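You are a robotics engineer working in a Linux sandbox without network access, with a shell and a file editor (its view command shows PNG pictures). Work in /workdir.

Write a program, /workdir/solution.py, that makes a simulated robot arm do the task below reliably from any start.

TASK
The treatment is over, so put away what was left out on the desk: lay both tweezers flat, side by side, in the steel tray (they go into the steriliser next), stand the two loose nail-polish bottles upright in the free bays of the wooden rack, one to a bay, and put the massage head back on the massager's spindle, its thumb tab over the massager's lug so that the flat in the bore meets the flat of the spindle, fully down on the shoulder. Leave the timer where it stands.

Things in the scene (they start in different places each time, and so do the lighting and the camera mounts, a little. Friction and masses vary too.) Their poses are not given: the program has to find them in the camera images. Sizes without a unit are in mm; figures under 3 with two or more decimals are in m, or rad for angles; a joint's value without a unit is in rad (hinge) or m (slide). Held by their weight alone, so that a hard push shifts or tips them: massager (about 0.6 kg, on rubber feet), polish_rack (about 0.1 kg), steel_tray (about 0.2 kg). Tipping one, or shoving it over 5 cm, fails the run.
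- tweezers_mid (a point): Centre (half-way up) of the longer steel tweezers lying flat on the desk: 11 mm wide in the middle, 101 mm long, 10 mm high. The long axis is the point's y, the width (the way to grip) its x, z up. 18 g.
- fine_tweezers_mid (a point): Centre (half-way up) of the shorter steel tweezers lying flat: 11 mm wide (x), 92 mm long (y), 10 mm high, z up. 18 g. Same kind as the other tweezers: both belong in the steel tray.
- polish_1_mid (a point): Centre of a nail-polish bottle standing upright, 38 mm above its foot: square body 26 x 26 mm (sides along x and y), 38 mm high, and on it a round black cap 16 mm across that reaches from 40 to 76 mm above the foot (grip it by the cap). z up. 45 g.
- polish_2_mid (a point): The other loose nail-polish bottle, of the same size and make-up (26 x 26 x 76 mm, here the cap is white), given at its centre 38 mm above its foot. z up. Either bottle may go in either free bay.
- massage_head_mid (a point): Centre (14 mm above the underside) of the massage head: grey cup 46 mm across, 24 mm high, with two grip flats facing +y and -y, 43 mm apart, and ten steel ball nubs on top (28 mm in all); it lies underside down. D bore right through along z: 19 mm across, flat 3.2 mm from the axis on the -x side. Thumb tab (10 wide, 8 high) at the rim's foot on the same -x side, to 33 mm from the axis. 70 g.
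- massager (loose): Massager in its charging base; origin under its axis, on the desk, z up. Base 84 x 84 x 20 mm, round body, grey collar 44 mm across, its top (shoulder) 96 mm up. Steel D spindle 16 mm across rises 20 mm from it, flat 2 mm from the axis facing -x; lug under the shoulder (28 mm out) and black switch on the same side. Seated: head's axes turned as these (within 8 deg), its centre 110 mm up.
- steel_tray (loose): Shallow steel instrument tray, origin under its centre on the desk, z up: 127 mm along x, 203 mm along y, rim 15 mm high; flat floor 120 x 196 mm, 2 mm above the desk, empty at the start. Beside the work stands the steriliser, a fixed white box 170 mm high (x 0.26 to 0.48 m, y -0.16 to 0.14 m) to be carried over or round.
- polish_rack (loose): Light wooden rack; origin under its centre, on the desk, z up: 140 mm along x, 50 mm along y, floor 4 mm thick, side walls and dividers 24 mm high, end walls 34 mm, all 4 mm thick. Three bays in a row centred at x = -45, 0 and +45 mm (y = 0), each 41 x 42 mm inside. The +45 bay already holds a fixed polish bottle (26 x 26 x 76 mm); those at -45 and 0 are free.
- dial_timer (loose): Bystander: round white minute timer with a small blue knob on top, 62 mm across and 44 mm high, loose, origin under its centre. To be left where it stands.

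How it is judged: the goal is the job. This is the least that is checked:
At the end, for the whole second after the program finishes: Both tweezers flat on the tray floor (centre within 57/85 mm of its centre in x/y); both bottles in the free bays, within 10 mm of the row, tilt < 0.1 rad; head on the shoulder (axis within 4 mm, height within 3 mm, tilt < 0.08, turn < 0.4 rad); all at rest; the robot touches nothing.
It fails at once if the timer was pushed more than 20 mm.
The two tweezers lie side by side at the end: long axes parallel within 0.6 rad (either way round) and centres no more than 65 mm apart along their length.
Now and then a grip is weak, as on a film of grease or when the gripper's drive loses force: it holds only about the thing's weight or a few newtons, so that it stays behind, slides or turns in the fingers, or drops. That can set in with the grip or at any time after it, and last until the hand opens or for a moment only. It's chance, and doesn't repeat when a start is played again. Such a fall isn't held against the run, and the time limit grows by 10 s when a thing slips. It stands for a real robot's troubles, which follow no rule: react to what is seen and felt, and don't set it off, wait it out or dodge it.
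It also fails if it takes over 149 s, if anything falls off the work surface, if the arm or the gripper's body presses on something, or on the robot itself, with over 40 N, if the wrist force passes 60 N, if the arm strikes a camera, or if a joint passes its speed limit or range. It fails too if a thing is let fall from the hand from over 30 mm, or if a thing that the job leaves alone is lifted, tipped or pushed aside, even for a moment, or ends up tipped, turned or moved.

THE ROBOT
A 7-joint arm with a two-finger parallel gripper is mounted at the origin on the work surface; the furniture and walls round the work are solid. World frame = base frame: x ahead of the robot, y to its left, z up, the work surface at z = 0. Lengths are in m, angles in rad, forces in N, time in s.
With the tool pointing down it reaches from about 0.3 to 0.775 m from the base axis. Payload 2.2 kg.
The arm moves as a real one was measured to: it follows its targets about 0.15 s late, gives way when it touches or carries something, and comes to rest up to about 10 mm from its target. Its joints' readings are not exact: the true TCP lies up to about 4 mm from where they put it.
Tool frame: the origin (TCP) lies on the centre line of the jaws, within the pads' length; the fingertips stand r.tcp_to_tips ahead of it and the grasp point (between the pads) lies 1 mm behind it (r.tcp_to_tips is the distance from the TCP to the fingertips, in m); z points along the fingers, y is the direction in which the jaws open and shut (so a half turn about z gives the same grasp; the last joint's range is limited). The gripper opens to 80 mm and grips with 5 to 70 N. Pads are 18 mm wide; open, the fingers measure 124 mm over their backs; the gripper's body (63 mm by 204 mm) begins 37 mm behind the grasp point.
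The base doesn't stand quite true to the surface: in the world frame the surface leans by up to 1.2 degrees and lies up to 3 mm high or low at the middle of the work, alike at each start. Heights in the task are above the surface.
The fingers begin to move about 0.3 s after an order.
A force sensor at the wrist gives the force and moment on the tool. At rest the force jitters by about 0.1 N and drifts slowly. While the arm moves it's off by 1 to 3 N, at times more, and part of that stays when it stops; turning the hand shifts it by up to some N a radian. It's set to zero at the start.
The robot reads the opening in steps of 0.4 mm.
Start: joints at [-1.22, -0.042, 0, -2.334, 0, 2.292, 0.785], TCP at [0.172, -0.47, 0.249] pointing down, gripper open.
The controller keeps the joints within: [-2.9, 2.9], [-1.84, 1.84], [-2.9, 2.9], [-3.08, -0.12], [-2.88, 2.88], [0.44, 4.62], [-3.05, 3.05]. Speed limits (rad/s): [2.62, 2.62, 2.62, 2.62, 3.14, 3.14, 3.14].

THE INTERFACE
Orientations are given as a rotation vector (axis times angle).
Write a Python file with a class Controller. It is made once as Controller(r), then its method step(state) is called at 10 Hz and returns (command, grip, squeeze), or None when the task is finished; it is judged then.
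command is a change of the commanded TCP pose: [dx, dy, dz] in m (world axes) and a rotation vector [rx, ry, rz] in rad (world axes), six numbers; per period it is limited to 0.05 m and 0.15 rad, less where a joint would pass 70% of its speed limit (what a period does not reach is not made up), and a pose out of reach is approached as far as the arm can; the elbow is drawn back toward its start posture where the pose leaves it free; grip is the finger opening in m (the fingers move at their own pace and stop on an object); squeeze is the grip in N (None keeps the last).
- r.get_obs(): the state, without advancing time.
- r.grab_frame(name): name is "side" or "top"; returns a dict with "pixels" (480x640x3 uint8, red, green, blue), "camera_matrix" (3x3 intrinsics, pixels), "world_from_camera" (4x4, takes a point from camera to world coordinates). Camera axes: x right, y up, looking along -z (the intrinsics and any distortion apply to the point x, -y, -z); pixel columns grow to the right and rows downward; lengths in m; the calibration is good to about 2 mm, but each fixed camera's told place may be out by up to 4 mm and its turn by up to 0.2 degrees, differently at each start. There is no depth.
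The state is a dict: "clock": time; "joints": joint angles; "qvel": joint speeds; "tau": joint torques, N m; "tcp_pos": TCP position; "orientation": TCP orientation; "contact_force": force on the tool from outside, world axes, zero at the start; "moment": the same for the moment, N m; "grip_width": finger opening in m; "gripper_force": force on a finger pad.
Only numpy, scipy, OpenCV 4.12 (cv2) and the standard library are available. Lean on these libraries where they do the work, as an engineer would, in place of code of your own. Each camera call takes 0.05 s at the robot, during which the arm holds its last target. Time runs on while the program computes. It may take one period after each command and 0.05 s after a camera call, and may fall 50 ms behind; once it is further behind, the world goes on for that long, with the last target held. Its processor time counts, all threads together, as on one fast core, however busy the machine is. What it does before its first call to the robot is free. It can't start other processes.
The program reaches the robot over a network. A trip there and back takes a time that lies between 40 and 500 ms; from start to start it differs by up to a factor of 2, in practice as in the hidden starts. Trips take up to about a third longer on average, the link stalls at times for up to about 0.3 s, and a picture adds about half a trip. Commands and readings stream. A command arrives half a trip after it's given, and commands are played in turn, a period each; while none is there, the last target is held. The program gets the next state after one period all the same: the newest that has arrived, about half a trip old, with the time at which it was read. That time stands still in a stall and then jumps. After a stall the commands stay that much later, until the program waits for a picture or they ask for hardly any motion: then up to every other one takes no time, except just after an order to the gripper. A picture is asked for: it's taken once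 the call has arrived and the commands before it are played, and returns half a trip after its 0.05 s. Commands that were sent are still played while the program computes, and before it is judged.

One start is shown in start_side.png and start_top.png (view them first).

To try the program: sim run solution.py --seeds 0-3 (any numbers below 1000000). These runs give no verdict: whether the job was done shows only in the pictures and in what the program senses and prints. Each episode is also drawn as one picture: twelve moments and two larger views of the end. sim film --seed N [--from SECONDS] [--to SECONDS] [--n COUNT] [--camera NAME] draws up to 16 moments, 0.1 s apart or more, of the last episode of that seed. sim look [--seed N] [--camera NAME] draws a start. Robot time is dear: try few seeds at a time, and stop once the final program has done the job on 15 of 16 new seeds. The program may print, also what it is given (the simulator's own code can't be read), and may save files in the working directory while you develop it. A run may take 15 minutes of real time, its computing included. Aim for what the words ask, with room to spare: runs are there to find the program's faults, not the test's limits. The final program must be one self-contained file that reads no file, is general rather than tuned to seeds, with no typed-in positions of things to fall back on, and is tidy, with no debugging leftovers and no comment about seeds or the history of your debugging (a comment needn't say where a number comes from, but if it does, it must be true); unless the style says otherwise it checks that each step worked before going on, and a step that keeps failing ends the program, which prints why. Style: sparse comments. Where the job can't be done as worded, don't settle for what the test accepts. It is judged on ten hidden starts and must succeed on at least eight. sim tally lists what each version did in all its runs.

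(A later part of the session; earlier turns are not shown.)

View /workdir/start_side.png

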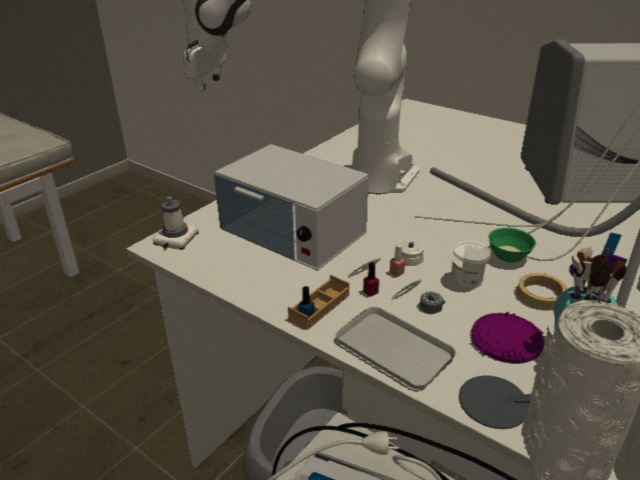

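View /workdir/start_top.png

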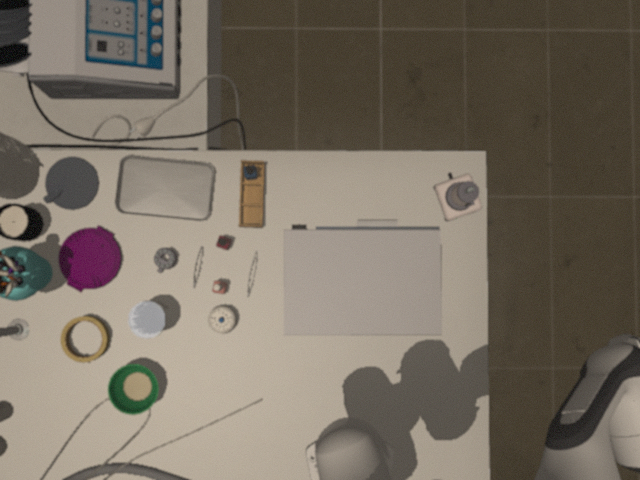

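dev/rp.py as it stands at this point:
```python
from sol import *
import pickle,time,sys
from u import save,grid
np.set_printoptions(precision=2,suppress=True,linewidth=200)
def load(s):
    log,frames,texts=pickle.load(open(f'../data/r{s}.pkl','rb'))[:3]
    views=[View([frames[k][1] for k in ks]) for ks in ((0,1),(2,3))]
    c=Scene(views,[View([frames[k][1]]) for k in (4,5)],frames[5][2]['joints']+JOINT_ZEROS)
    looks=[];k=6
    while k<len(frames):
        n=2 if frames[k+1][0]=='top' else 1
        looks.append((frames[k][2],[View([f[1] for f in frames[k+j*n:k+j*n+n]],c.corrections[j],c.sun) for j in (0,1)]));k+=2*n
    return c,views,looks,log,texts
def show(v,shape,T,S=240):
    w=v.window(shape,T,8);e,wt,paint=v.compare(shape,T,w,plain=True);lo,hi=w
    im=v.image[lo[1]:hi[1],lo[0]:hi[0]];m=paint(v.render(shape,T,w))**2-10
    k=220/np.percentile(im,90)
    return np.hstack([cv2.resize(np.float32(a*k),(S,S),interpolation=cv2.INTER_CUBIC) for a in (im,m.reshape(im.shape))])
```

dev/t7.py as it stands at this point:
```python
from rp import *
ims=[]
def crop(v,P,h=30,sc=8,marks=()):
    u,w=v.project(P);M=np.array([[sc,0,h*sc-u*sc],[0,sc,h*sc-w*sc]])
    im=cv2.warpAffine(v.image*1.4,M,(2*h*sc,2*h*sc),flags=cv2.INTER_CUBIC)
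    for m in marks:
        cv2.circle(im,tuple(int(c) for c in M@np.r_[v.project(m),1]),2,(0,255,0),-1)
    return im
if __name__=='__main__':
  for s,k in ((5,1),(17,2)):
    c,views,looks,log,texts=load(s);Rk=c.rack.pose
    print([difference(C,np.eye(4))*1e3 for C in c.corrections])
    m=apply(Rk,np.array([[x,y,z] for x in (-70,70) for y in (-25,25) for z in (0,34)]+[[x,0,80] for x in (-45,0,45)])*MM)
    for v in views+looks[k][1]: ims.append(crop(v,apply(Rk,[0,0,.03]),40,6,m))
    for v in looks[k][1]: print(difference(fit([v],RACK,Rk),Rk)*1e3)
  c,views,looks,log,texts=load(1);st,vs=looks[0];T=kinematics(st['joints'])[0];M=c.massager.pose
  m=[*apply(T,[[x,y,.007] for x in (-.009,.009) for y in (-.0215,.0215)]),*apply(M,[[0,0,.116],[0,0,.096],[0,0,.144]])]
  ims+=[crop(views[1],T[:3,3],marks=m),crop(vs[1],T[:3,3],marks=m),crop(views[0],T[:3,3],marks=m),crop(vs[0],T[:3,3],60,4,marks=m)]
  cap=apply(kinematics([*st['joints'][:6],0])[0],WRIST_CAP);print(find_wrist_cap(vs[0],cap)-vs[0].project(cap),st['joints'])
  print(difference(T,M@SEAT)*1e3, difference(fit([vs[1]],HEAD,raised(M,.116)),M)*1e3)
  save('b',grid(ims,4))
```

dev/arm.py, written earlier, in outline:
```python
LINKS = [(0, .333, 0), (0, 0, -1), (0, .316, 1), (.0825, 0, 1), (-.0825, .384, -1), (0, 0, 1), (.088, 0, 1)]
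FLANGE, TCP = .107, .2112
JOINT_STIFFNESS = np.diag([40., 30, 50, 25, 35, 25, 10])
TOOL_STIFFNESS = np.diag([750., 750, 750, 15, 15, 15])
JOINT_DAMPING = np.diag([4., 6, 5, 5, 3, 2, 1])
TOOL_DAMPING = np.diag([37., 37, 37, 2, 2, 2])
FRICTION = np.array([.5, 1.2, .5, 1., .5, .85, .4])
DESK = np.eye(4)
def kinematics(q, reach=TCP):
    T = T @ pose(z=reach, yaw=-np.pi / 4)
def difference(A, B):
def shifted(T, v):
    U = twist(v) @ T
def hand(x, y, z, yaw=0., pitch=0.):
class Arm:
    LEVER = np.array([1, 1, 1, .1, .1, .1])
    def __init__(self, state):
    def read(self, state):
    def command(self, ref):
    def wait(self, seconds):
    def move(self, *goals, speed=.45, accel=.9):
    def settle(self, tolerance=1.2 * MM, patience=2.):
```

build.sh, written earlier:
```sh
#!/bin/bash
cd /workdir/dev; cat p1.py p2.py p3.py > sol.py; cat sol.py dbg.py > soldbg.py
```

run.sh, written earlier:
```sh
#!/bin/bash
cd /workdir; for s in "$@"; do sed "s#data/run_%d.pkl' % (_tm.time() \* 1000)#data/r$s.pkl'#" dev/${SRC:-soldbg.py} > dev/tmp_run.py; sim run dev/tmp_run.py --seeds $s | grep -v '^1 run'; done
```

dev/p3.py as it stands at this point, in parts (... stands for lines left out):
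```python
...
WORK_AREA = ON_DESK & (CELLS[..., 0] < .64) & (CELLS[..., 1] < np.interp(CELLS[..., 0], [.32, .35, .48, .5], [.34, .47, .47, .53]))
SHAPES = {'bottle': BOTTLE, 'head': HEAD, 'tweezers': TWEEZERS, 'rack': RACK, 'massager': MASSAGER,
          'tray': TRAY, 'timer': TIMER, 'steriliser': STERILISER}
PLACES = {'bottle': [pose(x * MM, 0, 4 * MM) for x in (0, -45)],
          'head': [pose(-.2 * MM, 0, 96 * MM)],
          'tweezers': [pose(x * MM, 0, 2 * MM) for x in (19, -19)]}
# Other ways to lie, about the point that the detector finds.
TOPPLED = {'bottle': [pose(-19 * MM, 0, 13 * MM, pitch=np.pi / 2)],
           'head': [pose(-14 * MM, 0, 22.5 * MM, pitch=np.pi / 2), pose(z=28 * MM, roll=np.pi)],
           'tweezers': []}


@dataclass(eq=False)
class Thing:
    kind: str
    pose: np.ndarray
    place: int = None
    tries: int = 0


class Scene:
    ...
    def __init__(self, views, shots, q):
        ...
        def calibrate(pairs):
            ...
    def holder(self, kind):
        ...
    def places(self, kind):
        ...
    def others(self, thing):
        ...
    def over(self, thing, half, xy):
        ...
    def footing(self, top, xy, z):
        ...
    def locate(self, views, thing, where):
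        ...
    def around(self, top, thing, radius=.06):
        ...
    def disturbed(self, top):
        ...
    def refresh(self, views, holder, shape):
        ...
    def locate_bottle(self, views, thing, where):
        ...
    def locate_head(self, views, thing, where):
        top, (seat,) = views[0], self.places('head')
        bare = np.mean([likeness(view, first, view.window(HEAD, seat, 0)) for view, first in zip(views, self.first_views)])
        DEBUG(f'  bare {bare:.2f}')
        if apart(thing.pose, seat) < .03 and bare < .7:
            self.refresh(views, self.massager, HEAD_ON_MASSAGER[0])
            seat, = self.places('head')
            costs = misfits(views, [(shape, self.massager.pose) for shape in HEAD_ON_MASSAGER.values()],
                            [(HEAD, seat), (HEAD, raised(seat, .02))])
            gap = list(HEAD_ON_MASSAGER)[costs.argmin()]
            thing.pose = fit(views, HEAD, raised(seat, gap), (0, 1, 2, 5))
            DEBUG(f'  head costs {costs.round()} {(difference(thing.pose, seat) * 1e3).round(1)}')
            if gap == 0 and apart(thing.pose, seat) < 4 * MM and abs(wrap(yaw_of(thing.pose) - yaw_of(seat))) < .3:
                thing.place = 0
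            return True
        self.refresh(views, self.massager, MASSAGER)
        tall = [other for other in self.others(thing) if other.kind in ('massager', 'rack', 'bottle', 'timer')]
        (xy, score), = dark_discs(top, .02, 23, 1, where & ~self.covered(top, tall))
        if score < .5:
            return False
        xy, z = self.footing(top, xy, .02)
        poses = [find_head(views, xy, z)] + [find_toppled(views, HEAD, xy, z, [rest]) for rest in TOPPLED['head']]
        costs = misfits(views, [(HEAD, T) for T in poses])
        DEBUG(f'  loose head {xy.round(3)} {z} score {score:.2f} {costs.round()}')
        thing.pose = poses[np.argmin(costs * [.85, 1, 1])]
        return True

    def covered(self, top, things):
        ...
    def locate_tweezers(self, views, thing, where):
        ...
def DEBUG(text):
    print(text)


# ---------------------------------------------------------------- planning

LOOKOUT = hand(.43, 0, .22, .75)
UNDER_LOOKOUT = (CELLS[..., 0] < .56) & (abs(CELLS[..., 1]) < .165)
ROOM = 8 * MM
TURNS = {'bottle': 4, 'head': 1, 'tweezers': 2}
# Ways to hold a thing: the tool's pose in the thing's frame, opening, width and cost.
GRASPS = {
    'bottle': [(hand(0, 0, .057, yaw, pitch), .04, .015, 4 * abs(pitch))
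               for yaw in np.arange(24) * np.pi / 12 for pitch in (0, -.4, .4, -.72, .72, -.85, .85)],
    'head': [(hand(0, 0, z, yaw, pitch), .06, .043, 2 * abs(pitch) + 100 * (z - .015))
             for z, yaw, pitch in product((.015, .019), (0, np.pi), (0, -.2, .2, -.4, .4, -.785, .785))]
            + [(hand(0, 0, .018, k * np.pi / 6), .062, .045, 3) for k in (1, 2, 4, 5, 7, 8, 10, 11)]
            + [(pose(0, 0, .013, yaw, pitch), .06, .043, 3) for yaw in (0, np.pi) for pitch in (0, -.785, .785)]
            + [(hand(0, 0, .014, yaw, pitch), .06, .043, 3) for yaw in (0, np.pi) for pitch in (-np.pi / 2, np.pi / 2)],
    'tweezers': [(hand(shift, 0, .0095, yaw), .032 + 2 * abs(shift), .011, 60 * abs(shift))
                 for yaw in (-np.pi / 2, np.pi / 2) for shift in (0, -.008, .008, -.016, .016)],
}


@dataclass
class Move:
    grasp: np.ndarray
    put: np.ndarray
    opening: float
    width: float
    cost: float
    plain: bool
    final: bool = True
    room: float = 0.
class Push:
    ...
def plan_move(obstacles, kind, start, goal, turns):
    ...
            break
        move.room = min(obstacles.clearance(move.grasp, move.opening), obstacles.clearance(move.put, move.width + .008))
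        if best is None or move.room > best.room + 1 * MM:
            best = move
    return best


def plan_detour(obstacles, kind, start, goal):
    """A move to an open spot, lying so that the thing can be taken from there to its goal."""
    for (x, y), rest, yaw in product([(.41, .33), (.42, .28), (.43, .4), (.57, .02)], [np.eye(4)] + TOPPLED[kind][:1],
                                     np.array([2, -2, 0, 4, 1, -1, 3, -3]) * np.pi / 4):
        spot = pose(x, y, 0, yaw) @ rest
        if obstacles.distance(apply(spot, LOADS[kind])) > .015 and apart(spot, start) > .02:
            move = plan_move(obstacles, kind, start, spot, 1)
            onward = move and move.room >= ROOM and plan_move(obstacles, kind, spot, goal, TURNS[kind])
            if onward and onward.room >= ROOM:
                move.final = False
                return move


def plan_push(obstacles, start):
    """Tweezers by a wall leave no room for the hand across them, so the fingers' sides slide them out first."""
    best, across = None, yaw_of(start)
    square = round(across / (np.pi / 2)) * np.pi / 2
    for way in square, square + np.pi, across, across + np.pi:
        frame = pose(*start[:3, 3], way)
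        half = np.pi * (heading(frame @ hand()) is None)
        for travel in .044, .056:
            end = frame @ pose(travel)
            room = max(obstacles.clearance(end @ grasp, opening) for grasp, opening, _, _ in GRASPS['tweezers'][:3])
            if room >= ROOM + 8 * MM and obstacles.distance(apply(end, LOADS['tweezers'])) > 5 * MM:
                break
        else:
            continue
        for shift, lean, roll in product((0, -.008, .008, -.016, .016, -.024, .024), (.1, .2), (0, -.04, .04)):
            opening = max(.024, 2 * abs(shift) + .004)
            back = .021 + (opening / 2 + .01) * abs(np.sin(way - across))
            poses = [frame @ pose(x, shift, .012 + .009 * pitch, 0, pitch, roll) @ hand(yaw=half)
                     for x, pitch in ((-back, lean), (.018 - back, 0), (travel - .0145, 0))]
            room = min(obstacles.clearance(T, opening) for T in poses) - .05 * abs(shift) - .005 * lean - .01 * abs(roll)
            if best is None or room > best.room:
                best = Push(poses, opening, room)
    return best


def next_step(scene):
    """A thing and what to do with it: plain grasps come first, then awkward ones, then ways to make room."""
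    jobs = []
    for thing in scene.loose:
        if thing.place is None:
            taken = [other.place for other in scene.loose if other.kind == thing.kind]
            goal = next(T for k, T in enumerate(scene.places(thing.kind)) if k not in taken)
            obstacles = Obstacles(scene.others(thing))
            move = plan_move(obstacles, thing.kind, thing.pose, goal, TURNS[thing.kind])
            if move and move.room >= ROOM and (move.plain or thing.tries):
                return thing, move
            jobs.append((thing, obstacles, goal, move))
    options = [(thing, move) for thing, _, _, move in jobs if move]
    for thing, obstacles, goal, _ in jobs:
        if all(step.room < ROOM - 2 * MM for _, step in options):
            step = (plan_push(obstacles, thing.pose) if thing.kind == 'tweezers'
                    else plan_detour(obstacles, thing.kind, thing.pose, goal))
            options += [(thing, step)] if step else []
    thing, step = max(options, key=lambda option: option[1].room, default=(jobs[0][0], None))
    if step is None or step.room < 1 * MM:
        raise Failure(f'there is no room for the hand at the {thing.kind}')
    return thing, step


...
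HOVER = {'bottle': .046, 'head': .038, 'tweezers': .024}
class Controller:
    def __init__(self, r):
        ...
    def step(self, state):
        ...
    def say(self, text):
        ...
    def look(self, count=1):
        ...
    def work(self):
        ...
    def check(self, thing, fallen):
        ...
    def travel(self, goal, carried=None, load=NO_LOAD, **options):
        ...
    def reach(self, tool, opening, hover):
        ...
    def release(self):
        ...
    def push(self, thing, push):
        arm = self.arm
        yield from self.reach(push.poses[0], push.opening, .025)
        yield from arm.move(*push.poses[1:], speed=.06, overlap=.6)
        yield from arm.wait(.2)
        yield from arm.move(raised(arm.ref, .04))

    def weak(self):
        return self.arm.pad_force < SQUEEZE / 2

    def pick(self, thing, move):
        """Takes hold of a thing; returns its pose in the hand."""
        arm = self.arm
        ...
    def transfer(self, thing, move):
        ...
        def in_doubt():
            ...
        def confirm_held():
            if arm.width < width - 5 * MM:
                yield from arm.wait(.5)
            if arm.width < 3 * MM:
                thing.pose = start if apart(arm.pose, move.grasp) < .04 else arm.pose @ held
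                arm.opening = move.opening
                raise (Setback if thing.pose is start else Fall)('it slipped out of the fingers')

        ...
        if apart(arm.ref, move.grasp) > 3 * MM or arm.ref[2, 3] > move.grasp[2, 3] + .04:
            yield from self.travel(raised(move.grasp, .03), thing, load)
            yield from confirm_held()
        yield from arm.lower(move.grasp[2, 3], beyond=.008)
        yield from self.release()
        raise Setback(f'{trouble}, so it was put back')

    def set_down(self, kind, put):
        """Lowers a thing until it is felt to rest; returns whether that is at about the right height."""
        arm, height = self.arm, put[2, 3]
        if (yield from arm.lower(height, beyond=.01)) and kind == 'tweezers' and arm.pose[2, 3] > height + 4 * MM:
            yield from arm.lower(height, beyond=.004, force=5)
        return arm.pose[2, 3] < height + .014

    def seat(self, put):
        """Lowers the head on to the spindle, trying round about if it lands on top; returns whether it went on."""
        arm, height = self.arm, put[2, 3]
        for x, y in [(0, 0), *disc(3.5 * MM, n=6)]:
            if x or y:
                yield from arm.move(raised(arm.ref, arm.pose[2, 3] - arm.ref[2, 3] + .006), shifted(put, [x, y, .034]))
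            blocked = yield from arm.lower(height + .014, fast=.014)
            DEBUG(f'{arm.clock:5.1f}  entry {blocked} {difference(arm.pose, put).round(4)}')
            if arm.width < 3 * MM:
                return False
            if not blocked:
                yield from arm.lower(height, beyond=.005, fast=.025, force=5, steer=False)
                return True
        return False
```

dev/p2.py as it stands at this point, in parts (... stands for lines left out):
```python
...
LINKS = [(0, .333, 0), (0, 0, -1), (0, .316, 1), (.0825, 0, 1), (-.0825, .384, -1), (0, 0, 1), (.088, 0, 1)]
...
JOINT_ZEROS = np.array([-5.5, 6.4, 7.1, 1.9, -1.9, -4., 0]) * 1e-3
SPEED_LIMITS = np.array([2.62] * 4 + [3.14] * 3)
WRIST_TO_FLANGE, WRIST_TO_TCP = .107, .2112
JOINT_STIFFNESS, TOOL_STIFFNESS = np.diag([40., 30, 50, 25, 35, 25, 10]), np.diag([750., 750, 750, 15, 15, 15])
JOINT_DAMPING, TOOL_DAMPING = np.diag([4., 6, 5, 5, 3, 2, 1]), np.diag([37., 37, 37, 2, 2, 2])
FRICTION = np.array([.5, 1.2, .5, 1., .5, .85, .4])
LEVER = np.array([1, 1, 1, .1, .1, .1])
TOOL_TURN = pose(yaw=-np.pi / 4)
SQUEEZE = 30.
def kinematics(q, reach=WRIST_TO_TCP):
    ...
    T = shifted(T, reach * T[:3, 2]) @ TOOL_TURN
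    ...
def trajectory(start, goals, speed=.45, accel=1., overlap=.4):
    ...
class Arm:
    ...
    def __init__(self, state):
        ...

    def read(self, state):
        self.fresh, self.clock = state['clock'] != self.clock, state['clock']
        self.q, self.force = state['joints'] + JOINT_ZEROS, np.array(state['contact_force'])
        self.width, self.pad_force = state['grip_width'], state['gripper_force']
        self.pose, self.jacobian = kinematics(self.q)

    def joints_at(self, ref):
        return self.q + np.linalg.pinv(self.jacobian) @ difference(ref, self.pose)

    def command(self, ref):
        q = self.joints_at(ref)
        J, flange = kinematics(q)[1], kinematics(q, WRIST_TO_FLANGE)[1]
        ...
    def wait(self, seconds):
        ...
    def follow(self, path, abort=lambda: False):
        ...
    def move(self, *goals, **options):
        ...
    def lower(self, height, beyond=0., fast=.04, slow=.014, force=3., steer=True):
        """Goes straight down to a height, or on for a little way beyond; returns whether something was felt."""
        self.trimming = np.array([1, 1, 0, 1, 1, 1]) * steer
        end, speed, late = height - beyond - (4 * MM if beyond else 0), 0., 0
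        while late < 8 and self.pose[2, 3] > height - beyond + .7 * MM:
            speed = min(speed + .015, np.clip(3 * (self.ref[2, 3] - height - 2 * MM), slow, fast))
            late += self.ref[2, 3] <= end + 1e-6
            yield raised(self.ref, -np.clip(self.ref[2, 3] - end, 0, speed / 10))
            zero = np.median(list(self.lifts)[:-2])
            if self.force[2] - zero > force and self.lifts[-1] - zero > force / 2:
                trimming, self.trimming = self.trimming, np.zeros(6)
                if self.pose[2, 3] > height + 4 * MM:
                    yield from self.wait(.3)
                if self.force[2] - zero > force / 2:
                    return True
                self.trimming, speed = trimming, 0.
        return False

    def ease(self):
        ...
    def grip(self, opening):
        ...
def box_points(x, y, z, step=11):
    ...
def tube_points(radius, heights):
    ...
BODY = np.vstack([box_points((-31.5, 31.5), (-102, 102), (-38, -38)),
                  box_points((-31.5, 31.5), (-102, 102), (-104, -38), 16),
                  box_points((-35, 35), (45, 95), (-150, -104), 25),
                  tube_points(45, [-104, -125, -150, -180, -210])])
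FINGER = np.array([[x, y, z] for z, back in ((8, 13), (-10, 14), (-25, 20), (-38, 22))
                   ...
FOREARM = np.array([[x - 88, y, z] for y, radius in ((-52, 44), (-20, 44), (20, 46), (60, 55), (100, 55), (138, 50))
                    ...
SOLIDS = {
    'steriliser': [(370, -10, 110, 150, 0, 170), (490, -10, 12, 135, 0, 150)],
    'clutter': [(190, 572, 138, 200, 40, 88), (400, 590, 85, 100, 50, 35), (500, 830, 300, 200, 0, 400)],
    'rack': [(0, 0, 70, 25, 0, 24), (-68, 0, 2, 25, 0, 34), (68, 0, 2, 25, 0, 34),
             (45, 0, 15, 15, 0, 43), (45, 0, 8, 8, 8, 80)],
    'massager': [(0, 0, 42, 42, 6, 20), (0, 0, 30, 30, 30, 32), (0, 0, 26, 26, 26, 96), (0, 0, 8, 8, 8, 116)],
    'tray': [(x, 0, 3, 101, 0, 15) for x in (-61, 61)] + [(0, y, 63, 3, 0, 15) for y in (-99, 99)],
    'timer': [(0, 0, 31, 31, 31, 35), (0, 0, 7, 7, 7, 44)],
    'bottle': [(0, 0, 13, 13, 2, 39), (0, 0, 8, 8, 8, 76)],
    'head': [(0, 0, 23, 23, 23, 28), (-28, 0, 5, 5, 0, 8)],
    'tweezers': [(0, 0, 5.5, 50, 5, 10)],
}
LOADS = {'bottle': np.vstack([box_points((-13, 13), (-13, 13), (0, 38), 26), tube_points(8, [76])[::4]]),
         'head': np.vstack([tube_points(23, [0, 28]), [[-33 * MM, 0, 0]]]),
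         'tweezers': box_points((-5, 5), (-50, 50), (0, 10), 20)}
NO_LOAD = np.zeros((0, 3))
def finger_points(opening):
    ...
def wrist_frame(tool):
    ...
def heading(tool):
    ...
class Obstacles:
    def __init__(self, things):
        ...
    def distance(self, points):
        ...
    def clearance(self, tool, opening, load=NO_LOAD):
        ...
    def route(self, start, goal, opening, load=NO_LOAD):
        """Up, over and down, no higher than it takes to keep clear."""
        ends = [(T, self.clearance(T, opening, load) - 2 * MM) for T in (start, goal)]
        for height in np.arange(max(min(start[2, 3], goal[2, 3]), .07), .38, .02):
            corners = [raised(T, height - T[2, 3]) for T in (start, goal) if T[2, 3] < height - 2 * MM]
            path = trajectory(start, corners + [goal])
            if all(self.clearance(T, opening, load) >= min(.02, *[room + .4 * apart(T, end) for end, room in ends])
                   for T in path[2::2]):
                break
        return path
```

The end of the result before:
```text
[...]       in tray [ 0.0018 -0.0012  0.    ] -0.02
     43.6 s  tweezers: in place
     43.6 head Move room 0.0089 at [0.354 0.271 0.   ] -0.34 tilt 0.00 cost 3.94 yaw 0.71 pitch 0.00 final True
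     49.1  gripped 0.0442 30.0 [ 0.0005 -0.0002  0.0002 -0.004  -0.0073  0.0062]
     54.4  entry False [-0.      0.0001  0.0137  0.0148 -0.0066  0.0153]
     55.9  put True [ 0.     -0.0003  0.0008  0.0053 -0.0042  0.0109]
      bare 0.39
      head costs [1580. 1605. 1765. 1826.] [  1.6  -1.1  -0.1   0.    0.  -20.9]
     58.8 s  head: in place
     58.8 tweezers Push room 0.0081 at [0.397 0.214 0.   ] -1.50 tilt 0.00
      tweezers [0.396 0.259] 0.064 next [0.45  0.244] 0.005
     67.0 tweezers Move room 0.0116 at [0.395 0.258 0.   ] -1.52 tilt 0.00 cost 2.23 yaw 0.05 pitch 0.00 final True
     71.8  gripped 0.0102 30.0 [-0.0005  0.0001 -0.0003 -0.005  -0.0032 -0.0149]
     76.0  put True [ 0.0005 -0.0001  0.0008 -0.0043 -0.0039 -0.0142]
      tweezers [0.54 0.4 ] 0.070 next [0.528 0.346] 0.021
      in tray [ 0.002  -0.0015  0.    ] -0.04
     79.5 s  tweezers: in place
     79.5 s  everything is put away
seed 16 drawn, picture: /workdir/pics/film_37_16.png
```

```bash
cd /workdir/dev; python3 - <<'E'
s=open('p3.py').read()
s=s.replace("opening = max(.024, 2 * abs(shift) + .004)","opening = .024 + 2 * abs(shift)").replace("bare < .7:","bare < .75:")
s=s.replace("""            if gap == 0 and apart(thing.pose, seat) < 4 * MM and abs(wrap(yaw_of(thing.pose) - yaw_of(seat))) < .3:""","""            if (abs(difference(thing.pose, seat)[[0, 1, 2, 5]]) < [4 * MM, 4 * MM, 3 * MM, .3]).all():""")
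open('p3.py','w').write(s)
E
cat > drop.py <<'E'
DROPS = __DROPS__
_C2 = Controller
class Controller(_C2):
    cur = None; t0 = None; seen = None
    def transfer(s, thing, move):
        k = s.scene.loose.index(thing); s.cur = DROPS.pop(k, None); s.t0 = None
        return super().transfer(thing, move)
    def step(s, st):
        c = super().step(st)
        if c is None or s.cur is None: return c
        if s.t0 is None and s.arm.opening == 0 and s.arm.pad_force > 20: s.t0 = s.arm.clock; s.w0 = s.arm.width
        if s.t0 is not None and s.arm.clock - s.t0 > s.cur:
            if s.arm.clock - s.t0 > s.cur + .3: s.cur = None; s.say('  INJECTED DROP')
            return c[0], s.w0 + .003, c[2]
        return c
E
cat > rund.sh <<'E'
#!/bin/bash
cd /workdir/dev; (cat soldbg.py; sed "s/__DROPS__/$2/" drop.py) > soldrop.py; SRC=soldrop.py ./run.sh $1
E
chmod +x rund.sh; ./build.sh; ./rund.sh 3 "{0:1.3,1:0.7}"; ./rund.sh 6 "{0:0.6,1:1.6}"
```

```text
seed 3: ran (108.52 s, 5.09 s of it while the program computed)
  peaks (forces smoothed over 0.04 s; joint_speed as a share of its limit): {'wrist_N': 9.42, 'joint_speed': 0.56}
  printed:
      tweezers [0.393 0.331] 0.077 next [0.393 0.211] 0.062
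      tweezers [0.393 0.211] 0.062 next [0.444 0.193] 0.014
      4.5 head Move room 0.0107 at [0.407 0.39  0.   ] 0.40 tilt 0.00 cost 1.74 yaw 0.40 pitch 0.00 final True
     10.4  gripped 0.0431 30.0 [-0.0002 -0.0002 -0.0009 -0.0032 -0.0014 -0.0089]
     10.5 s    ** pad force 4.92 w 0.0431 at [0.407 0.39  0.018]
     12.0 s    INJECTED DROP
     13.9 s  head: the grip gave way, so it was put back
      bare 0.99
      loose head [0.407 0.387] 0.0 score 0.83 [ 498. 1674.  972.]
     16.1 head Move room 0.0110 at [0.408 0.391 0.   ] 0.38 tilt 0.00 cost 1.74 yaw 0.38 pitch 0.00 final True
     21.5  gripped 0.0431 30.0 [ 0.0002 -0.0007 -0.0006 -0.0061 -0.0059  0.001 ]
     27.0  entry False [-0.0009  0.0009  0.0142  0.0103 -0.0047  0.0151]
     28.2  put True [-0.0007  0.0007  0.0008  0.007  -0.0037  0.0106]
      bare 0.43
      head costs [1763. 1949. 2119. 2043.] [-0.5  0.3  0.8  0.   0.  27.1]
     31.2 s  head: in place
     31.2 bottle Move room 0.0139 at [0.447 0.269 0.   ] -0.40 tilt 0.00 cost 0.83 yaw 0.13 pitch 0.00 final True
     36.2  gripped 0.0147 30.0 [-0.0009 -0.0005 -0.0011 -0.0072 -0.0049 -0.0165]
     37.2 s    INJECTED DROP
     37.3 s    ** pad force 0.00 w 0.0174 at [0.482 0.243 0.175]
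     40.5  put True [-0.0003 -0.0003 -0.0104 -0.0012 -0.0005  0.0018]
     41.0 s  bottle: it slipped out of the fingers
      tweezers [0.393 0.331] 0.078 next [0.447 0.322] 0.021
      tweezers [0.393 0.211] 0.070 next [0.342 0.229] 0.016
     50.0 bottle Move room 0.0139 at [0.364 0.268 0.   ] 0.18 tilt 0.00 cost 0.29 yaw 0.70 pitch 0.00 final True
     54.3  gripped 0.0147 29.9 [ 0.0005 -0.0009 -0.0003 -0.0099 -0.0086  0.0018]
     58.1  put True [ 0.0003 -0.0006  0.0006 -0.0016 -0.002   0.0065]
      in bay [-0.0002 -0.0005  0.    ] -0.05 tilt 0.010 z 0.0032
     60.8 s  bottle: in place
     60.8 tweezers Move room 0.0165 at [0.395 0.332 0.   ] 1.49 tilt 0.00 cost 2.51 yaw -0.09 pitch 0.00 final True
     65.6  gripped 0.0102 30.0 [-0.0005 -0.0001 -0.0003 -0.0057 -0.0039 -0.0163]
     65.7 s    ** pad force 5.34 w 0.0106 at [0.394 0.332 0.009]
     68.2 s  tweezers: the grip gave way, so it was put back
      tweezers [0.396 0.334] 0.076 next [0.45  0.322] 0.021
     70.3 tweezers Move room 0.0165 at [0.396 0.333 0.   ] 1.48 tilt 0.00 cost 2.52 yaw -0.09 pitch 0.00 final True
     75.6  gripped 0.0102 30.0 [ 0.0001 -0.0005 -0.0001 -0.0065 -0.0063 -0.0031]
     80.3  put True [ 0.0004 -0.0001  0.001  -0.0042 -0.0036 -0.0165]
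      tweezers [0.567 0.394] 0.061 next [0.561 0.34 ] 0.019
      in tray [ 0.0017 -0.0006  0.    ] -0.02
     83.9 s  tweezers: in place
     83.9 tweezers Push room 0.0094 at [0.393 0.211 0.   ] 1.38 tilt 0.00
      tweezers [0.39  0.253] 0.081 next [0.444 0.244] 0.014
     92.7 tweezers Move room 0.0115 at [0.391 0.254 0.   ] -1.57 tilt 0.00 cost 2.38 yaw 0.00 pitch 0.00 final True
     97.5  gripped 0.0102 30.0 [-0.0003  0.0004 -0.0003 -0.0046 -0.0041 -0.0155]
    102.3  put True [ 0.0006  0.0001  0.0007 -0.0031 -0.0041 -0.0145]
      tweezers [0.528 0.391] 0.067 next [0.522 0.445] 0.016
      in tray [ 0.0014 -0.0009  0.    ] -0.01
    105.7 s  tweezers: in place
    105.7 s  stopped: there is no room for the hand at the bottle
seed 3 drawn, picture: /workdir/pics/film_38_3.png
seed 6: ran (92.98 s, 7.08 s of it while the program computed)
  peaks (forces smoothed over 0.04 s; joint_speed as a share of its limit): {'wrist_N': 8.8, 'joint_speed': 0.56}
  printed:
      tweezers [0.381 0.334] 0.079 next [0.402 0.214] 0.058
      tweezers [0.402 0.214] 0.058 next [0.456 0.211] 0.016
      4.5 head Move room 0.0110 at [0.447 0.266 0.   ] 0.25 tilt 0.00 cost 1.47 yaw 0.25 pitch 0.00 final True
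      9.7  gripped 0.0431 30.0 [-0.0005 -0.0002 -0.0007 -0.0037 -0.0014 -0.0127]
     10.7 s    ** pad force 0.00 w 0.0454 at [0.452 0.264 0.165]
     10.7 s    INJECTED DROP
     13.3  entry False [-0.0016 -0.0011  0.0147 -0.0035 -0.0031  0.0011]
     13.3  put False [-0.0016 -0.0011  0.0147 -0.0035 -0.0031  0.0011]
     13.8 s  head: it slipped out of the fingers
      bare 0.95
      loose head [0.5   0.157] 0.0 score 0.78 [2179. 2232. 2284.]
      tweezers [0.402 0.214] 0.057 next [0.456 0.211] 0.016
     22.8 bottle Move room 0.0187 at [0.402 0.392 0.   ] -0.33 tilt 0.00 cost 1.54 yaw -0.59 pitch 0.00 final True
     28.1  gripped 0.0147 30.0 [-0.0002 -0.0001 -0.0008 -0.0025 -0.0012 -0.0087]
     29.9 s    INJECTED DROP
     30.2 s    ** pad force 0.00 w 0.0170 at [0.459 0.145 0.249]
     31.6 s  bottle: it slipped out of the fingers
      bare 0.95
      loose head [0.5   0.157] 0.0 score 0.78 [2170. 2229. 2278.]
     40.2 bottle Move room 0.0187 at [0.351 0.267 0.   ] -0.04 tilt 0.00 cost 1.11 yaw -0.31 pitch 0.00 final True
     45.0  gripped 0.0147 30.0 [ 0.0006 -0.0004 -0.0004 -0.0107 -0.0094 -0.0063]
     50.7  put True [ 0.0005  0.0001  0.0005  0.0075 -0.0047  0.0142]
      in bay [0.0021 0.0009 0.    ] -0.01 tilt 0.039 z 0.0036
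     53.9 s  bottle: in place
     53.9 tweezers Move room 0.0165 at [0.384 0.335 0.   ] -1.52 tilt 0.00 cost 2.24 yaw 0.05 pitch 0.00 final True
     58.9  gripped 0.0102 30.0 [-0.0002 -0.0002 -0.0001 -0.0037 -0.0021 -0.0134]
     63.3  put True [ 0.0007  0.0001  0.0009 -0.0022 -0.0024 -0.0122]
      tweezers [0.576 0.397] 0.077 next [0.57  0.451] 0.016
      in tray [0.0022 0.0007 0.    ] -0.04
     66.7 s  tweezers: in place
     66.7 tweezers Push room 0.0104 at [0.402 0.214 0.   ] 1.39 tilt 0.00
      tweezers [0.402 0.259] 0.062 next [0.351 0.241] 0.003
     76.4 tweezers Move room 0.0118 at [0.402 0.258 0.   ] -1.57 tilt 0.00 cost 2.32 yaw -0.00 pitch 0.00 final True
     81.1  gripped 0.0102 30.0 [-0.0005  0.0002 -0.0002 -0.0048 -0.0032 -0.0155]
     85.6  put True [ 0.0007  0.      0.0007 -0.002  -0.0033 -0.0111]
      tweezers [0.537 0.397] 0.071 next [0.546 0.451] 0.022
      in tray [ 0.0025 -0.0009  0.    ] -0.01
     89.0 s  tweezers: in place
     89.0 s  stopped: there is no room for the hand at the head
seed 6 drawn, picture: /workdir/pics/film_39_6.png
```

```bash
cd /workdir/dev; cat > t11.py <<'E'
from rp import *
from t7 import crop
ims=[]
for s,P in ((3,[.51,.22,.03]),(6,[.5,.15,.03]),(6,[.42,.05,.18])):
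    c,views,looks,log,texts=load(s)
    for v in looks[-1][1] if P[2]<.1 else [l for l in looks if l[0]['tcp_pos'][1]<-.3][-1][1]: ims.append(crop(v,P,80,4))
save('b',grid(ims,2))
E
python3 t11.py >/dev/null
```

View /workdir/pics/b.png

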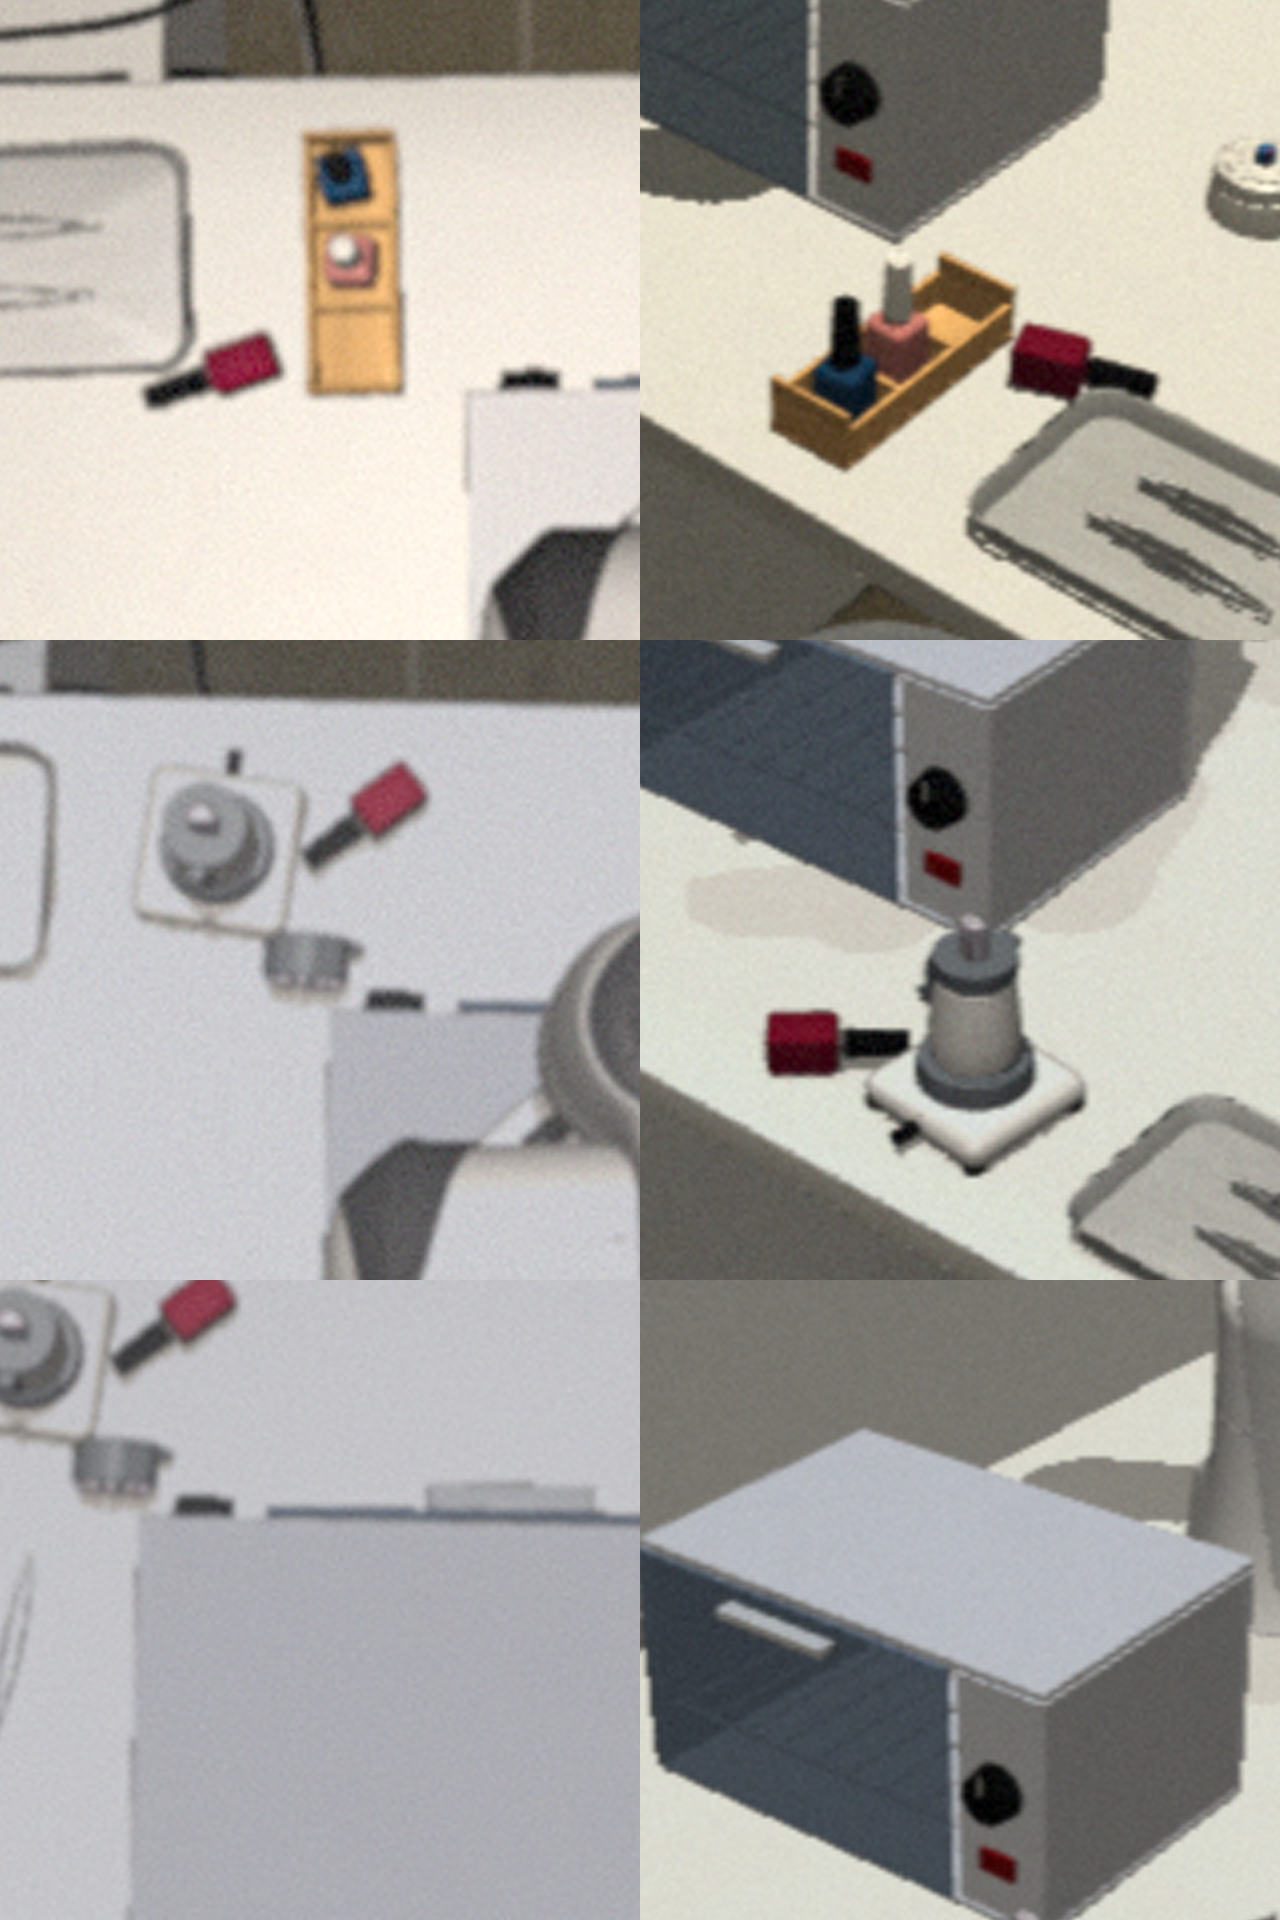

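```bash
cd /workdir/dev; python3 - <<'E'
s=open('p2.py').read()
s=s.replace("        while late < 8 and self.pose[2, 3] > height - beyond + .7 * MM:","        while late < 8 and self.pose[2, 3] > height - beyond + .7 * MM and not self.empty():")
s=s.replace("    def joints_at(self","    def empty(self):\n        return self.width < 3 * MM\n\n    def weak(self):\n        return self.pad_force < SQUEEZE / 2\n\n    def joints_at(self")
s=s.replace(".07), .38, .02)",".07), .38, .015)").replace("min(.02, *[room","min(.016, *[room")
open('p2.py','w').write(s)

s=open('p3.py').read()
s=s.replace("""           'head': [pose(-14 * MM, 0, 22.5 * MM, pitch=np.pi / 2), pose(z=28 * MM, roll=np.pi)],
           'tweezers': []}""","""           'head': [pose(-14 * MM, 0, 22 * MM, pitch=np.pi / 2) @ pose(yaw=k * np.pi / 6) for k in (0, -1, 1, -2, 2, -3, 3, -4, 4)]
                   + [pose(z=28 * MM, roll=np.pi)]}""")
s=s.replace("""        poses = [find_head(views, xy, z)] + [find_toppled(views, HEAD, xy, z, [rest]) for rest in TOPPLED['head']]
""","""        poses = [find_head(views, xy, z)]
        if fallen:
            *sideways, flipped = TOPPLED['head']
            rough = find_toppled(views, HEAD, xy, z, sideways[:1])
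            poses += [best_fit(views, HEAD, [rough @ inv(sideways[0]) @ rest for rest in sideways]),
                      find_toppled(views, HEAD, xy, z, [flipped])]
""".replace("        if fallen:\n","").replace("            *side","        *side").replace("            rough","        rough").replace("            poses +=","        poses +=").replace("                      find_toppled(views, HEAD, xy, z, [flipped])","                  find_toppled(views, HEAD, xy, z, [flipped])"))
a=s.index("GRASPS = {");b=s.index("@dataclass\nclass Move")
s=s[:a]+'''GRASPS = {
    'bottle': [(hand(0, 0, .057, yaw, pitch), .034, .015, 4 * abs(pitch))
               for yaw, pitch in product(np.arange(24) * np.pi / 12, (0, -.4, .4, -.72, .72, -.85, .85))]
              + [(hand(0, 0, z, yaw, k * pitch), width + .016, width, 5)
                 for yaw, k, pitch in product(np.arange(4) * np.pi / 2, (-1, 1), (1.1, 1.35, 1.57, 1.9, 2.2))
                 for z, width in ((.014, .026), (.028, .026), (.052, .015)) if pitch > 1.1 or z > .02],
    'head': [(hand(0, 0, z, yaw, pitch), .06, .043, 2 * abs(pitch) + 100 * (z - .015))
             for z, yaw, pitch in product((.015, .019), (0, np.pi), (0, -.2, .2, -.4, .4))]
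            + [(hand(0, 0, .018, k * np.pi / 6), .062, .045, 3) for k in range(12) if k % 3]
            + [(hand(0, 0, .014, k * np.pi / 6, quarters * np.pi / 4), .062, .044, 4)
               for k, quarters in product(range(12), (-3, -2, -1, 1, 2, 3, 4)) if k % 6 != 3],
    'tweezers': [(hand(shift, 0, .0095, yaw), .032 + 2 * abs(shift), .011, 60 * abs(shift))
                 for yaw, shift in product((-np.pi / 2, np.pi / 2), (0, -.008, .008, -.016, .016))],
}


'''+s[b:]
a=s.index("def plan_detour");b=s.index("def plan_push")
s=s[:a]+'''def plan_detour(obstacles, kind, start, goal):
    """A move to an open spot, to lie so that the thing can be taken from there to its goal."""
    if not any(heading(start @ grasp) is not None and obstacles.clearance(raised(start @ grasp, 2 * MM), opening) > TIGHT
               for grasp, opening, _, _ in GRASPS[kind]):
        return None
    for (x, y), rest, eighths in product([(.41, .33), (.42, .28), (.43, .4), (.58, 0)], [np.eye(4), TOPPLED[kind][0]],
                                         (2, -2, 0, 4, 1, -1, 3, -3)):
        spot = pose(x, y, 0, eighths * np.pi / 4) @ rest
        if obstacles.distance(apply(spot, LOADS[kind])) > .012 and apart(spot, start) > .02:
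            move = plan_move(obstacles, kind, start, spot, 1)
            onward = move and move.room > TIGHT and plan_move(obstacles, kind, spot, goal, TURNS[kind])
            if onward and onward.room >= ROOM:
                move.final = False
                return move


'''+s[b:]
s=s.replace("ROOM = 8 * MM","ROOM, TIGHT = 8 * MM, 1.5 * MM").replace("step.room < 1 * MM:","step.room < TIGHT:")
a=s.index("    def weak(self)");b=s.index("    def set_down")
s=s[:a]+'''    def take_hold(self, thing, move):
        """Closes the fingers on a thing; returns its pose in the hand."""
        arm = self.arm
        yield from arm.grip(0.)
        DEBUG(f'{arm.clock:5.1f}  gripped {arm.width:.4f} {arm.pad_force:.1f} {difference(arm.pose, move.grasp).round(4)}')
        width = arm.width
        if abs(width - move.width) > 4 * MM:
            yield from arm.grip(move.opening)
            yield from arm.move(raised(arm.ref, .04))
            raise Setback(f'the fingers closed to {width / MM:.0f} mm')
        held = shifted(inv(move.grasp) @ thing.pose, (inv(arm.pose) @ move.grasp)[:3, 3])
        held[1, 3] = 0  # the jaws centre it
        return held

    def transfer(self, thing, move):
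        arm, kind, start = self.arm, thing.kind, thing.pose
        target = move.put @ inv(move.grasp) @ start

        def slipping():
            return arm.width < width - 5 * MM

        def turn_back():
            return slipping() or arm.weak() and apart(arm.ref, move.grasp) < .03

        def confirm_held():
            if slipping():
                yield from arm.wait(.5)
            if arm.empty():
                arm.opening = move.opening
                if apart(arm.pose, move.grasp) < .04 and arm.pose[2, 3] < move.grasp[2, 3] + .09:
                    raise Setback('it slipped out of the fingers')
                thing.pose = arm.pose @ held
                raise Fall('it fell out of the fingers')

        yield from self.reach(move.grasp, move.opening, apply(start, LOADS[kind])[:, 2].max() + .024 - move.grasp[2, 3])
        for regrips_left in 2, 1, 0:
            held = yield from self.take_hold(thing, move)
            width, load, put = arm.width, apply(held, LOADS[kind]), target @ inv(held)
            arrived = yield from self.travel(raised(put, HOVER[kind]), thing, load, abort=turn_back)
            if arrived or not regrips_left or arm.ref[2, 3] > move.grasp[2, 3] + 4 * MM:
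                break
            self.say(f'{kind}: weak grip, taking hold again')
            yield move.grasp
            yield from arm.grip(move.opening)

        if arrived:
            down = yield from self.seat(put) if kind == 'head' and move.final else self.set_down(kind, put)
            DEBUG(f'{arm.clock:5.1f}  put {down} {difference(arm.pose, put).round(4)}')
            yield from confirm_held()
            if down:
                thing.pose = arm.pose @ held
                yield from self.release()
                return
            yield from arm.move(raised(put, HOVER[kind]))

        yield from confirm_held()
        if apart(arm.ref, move.grasp) > 3 * MM or arm.ref[2, 3] > move.grasp[2, 3] + .04:
            yield from self.travel(raised(move.grasp, .03), thing, load)
        yield from arm.lower(move.grasp[2, 3], beyond=.006)
        yield from confirm_held()
        yield from self.release()
        raise Setback('put back, as ' + ('it would not go down' if arrived else 'the grip gave way'))

'''+s[b:]
s=s.replace("            if arm.width < 3 * MM:\n                return False","            if arm.empty():\n                return False")
open('p3.py','w').write(s)
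E
./build.sh; cat > t12.py <<'E'
from rp import *
ims=[]
for s,ks in ((3,[1]),(6,[1,0])):
    c,views,looks,log,texts=load(s);vs=[l for l in looks if l[0]['tcp_pos'][1]<-.3][-1][1]
    for k in ks:
        th=c.loose[k];th.pose=pose(.5,.2);t=time.time();print(c.locate(vs,th,c.disturbed(vs[0])),th.pose[:3,3],th.pose[:3,2],time.time()-t)
        ims+=[show(v,SHAPES[th.kind],th.pose) for v in vs]
    for k in ks:
        th=c.loose[k];ob=Obstacles(c.others(th));g=c.places(th.kind)[0];t=time.time()
        for m in (plan_move(ob,th.kind,th.pose,g,TURNS[th.kind]),plan_detour(ob,th.kind,th.pose,g)):
            print(m and (m.room,m.cost,m.width,np.pi-tilt_of(m.grasp),np.pi-tilt_of(m.put),m.put[:3,3]),time.time()-t)
save('b',grid(ims,2))
E
OMP_NUM_THREADS=1 python3 t12.py
```

View /workdir/pics/b.png

```text
  tweezers [0.39 0.33] 0.077 next [0.39 0.21] 0.062
  tweezers [0.39 0.21] 0.062 next [0.44 0.19] 0.014
True [0.5  0.25 0.01] [-0.38  0.92  0.  ] 0.2484760284423828
(np.float32(-0.0027902694), np.float64(6.353670842500938), 0.015, np.float64(0.8803041634710143), np.float64(0.7200000000000002), array([0.55, 0.2 , 0.06])) 0.8768515586853027
None 0.8770842552185059
  tweezers [0.38 0.33] 0.079 next [0.4  0.21] 0.058
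  tweezers [0.4  0.21] 0.058 next [0.46 0.21] 0.016
True [0.6  0.1  0.01] [-0.67  0.74  0.  ] 0.2273998260498047
  bare 0.95
  loose head [0.5  0.16] 0.0 score 0.78 [2281. 2250. 2368.]
True [0.5  0.16 0.  ] [0. 0. 1.] 0.5676090717315674
(np.float32(-0.025345491), np.float64(4.715552126360807), 0.015, np.float64(0.8507963267948964), np.float64(0.7200000000000002), array([ 0.55, -0.24,  0.06])) 1.731180191040039
None 1.7313940525054932
(np.float32(-0.00966619), np.float64(5.978476632089781), 0.045, np.float64(0.0), np.float64(0.0), array([0.56, 0.21, 0.11])) 0.049233198165893555
None 0.04941439628601074
```

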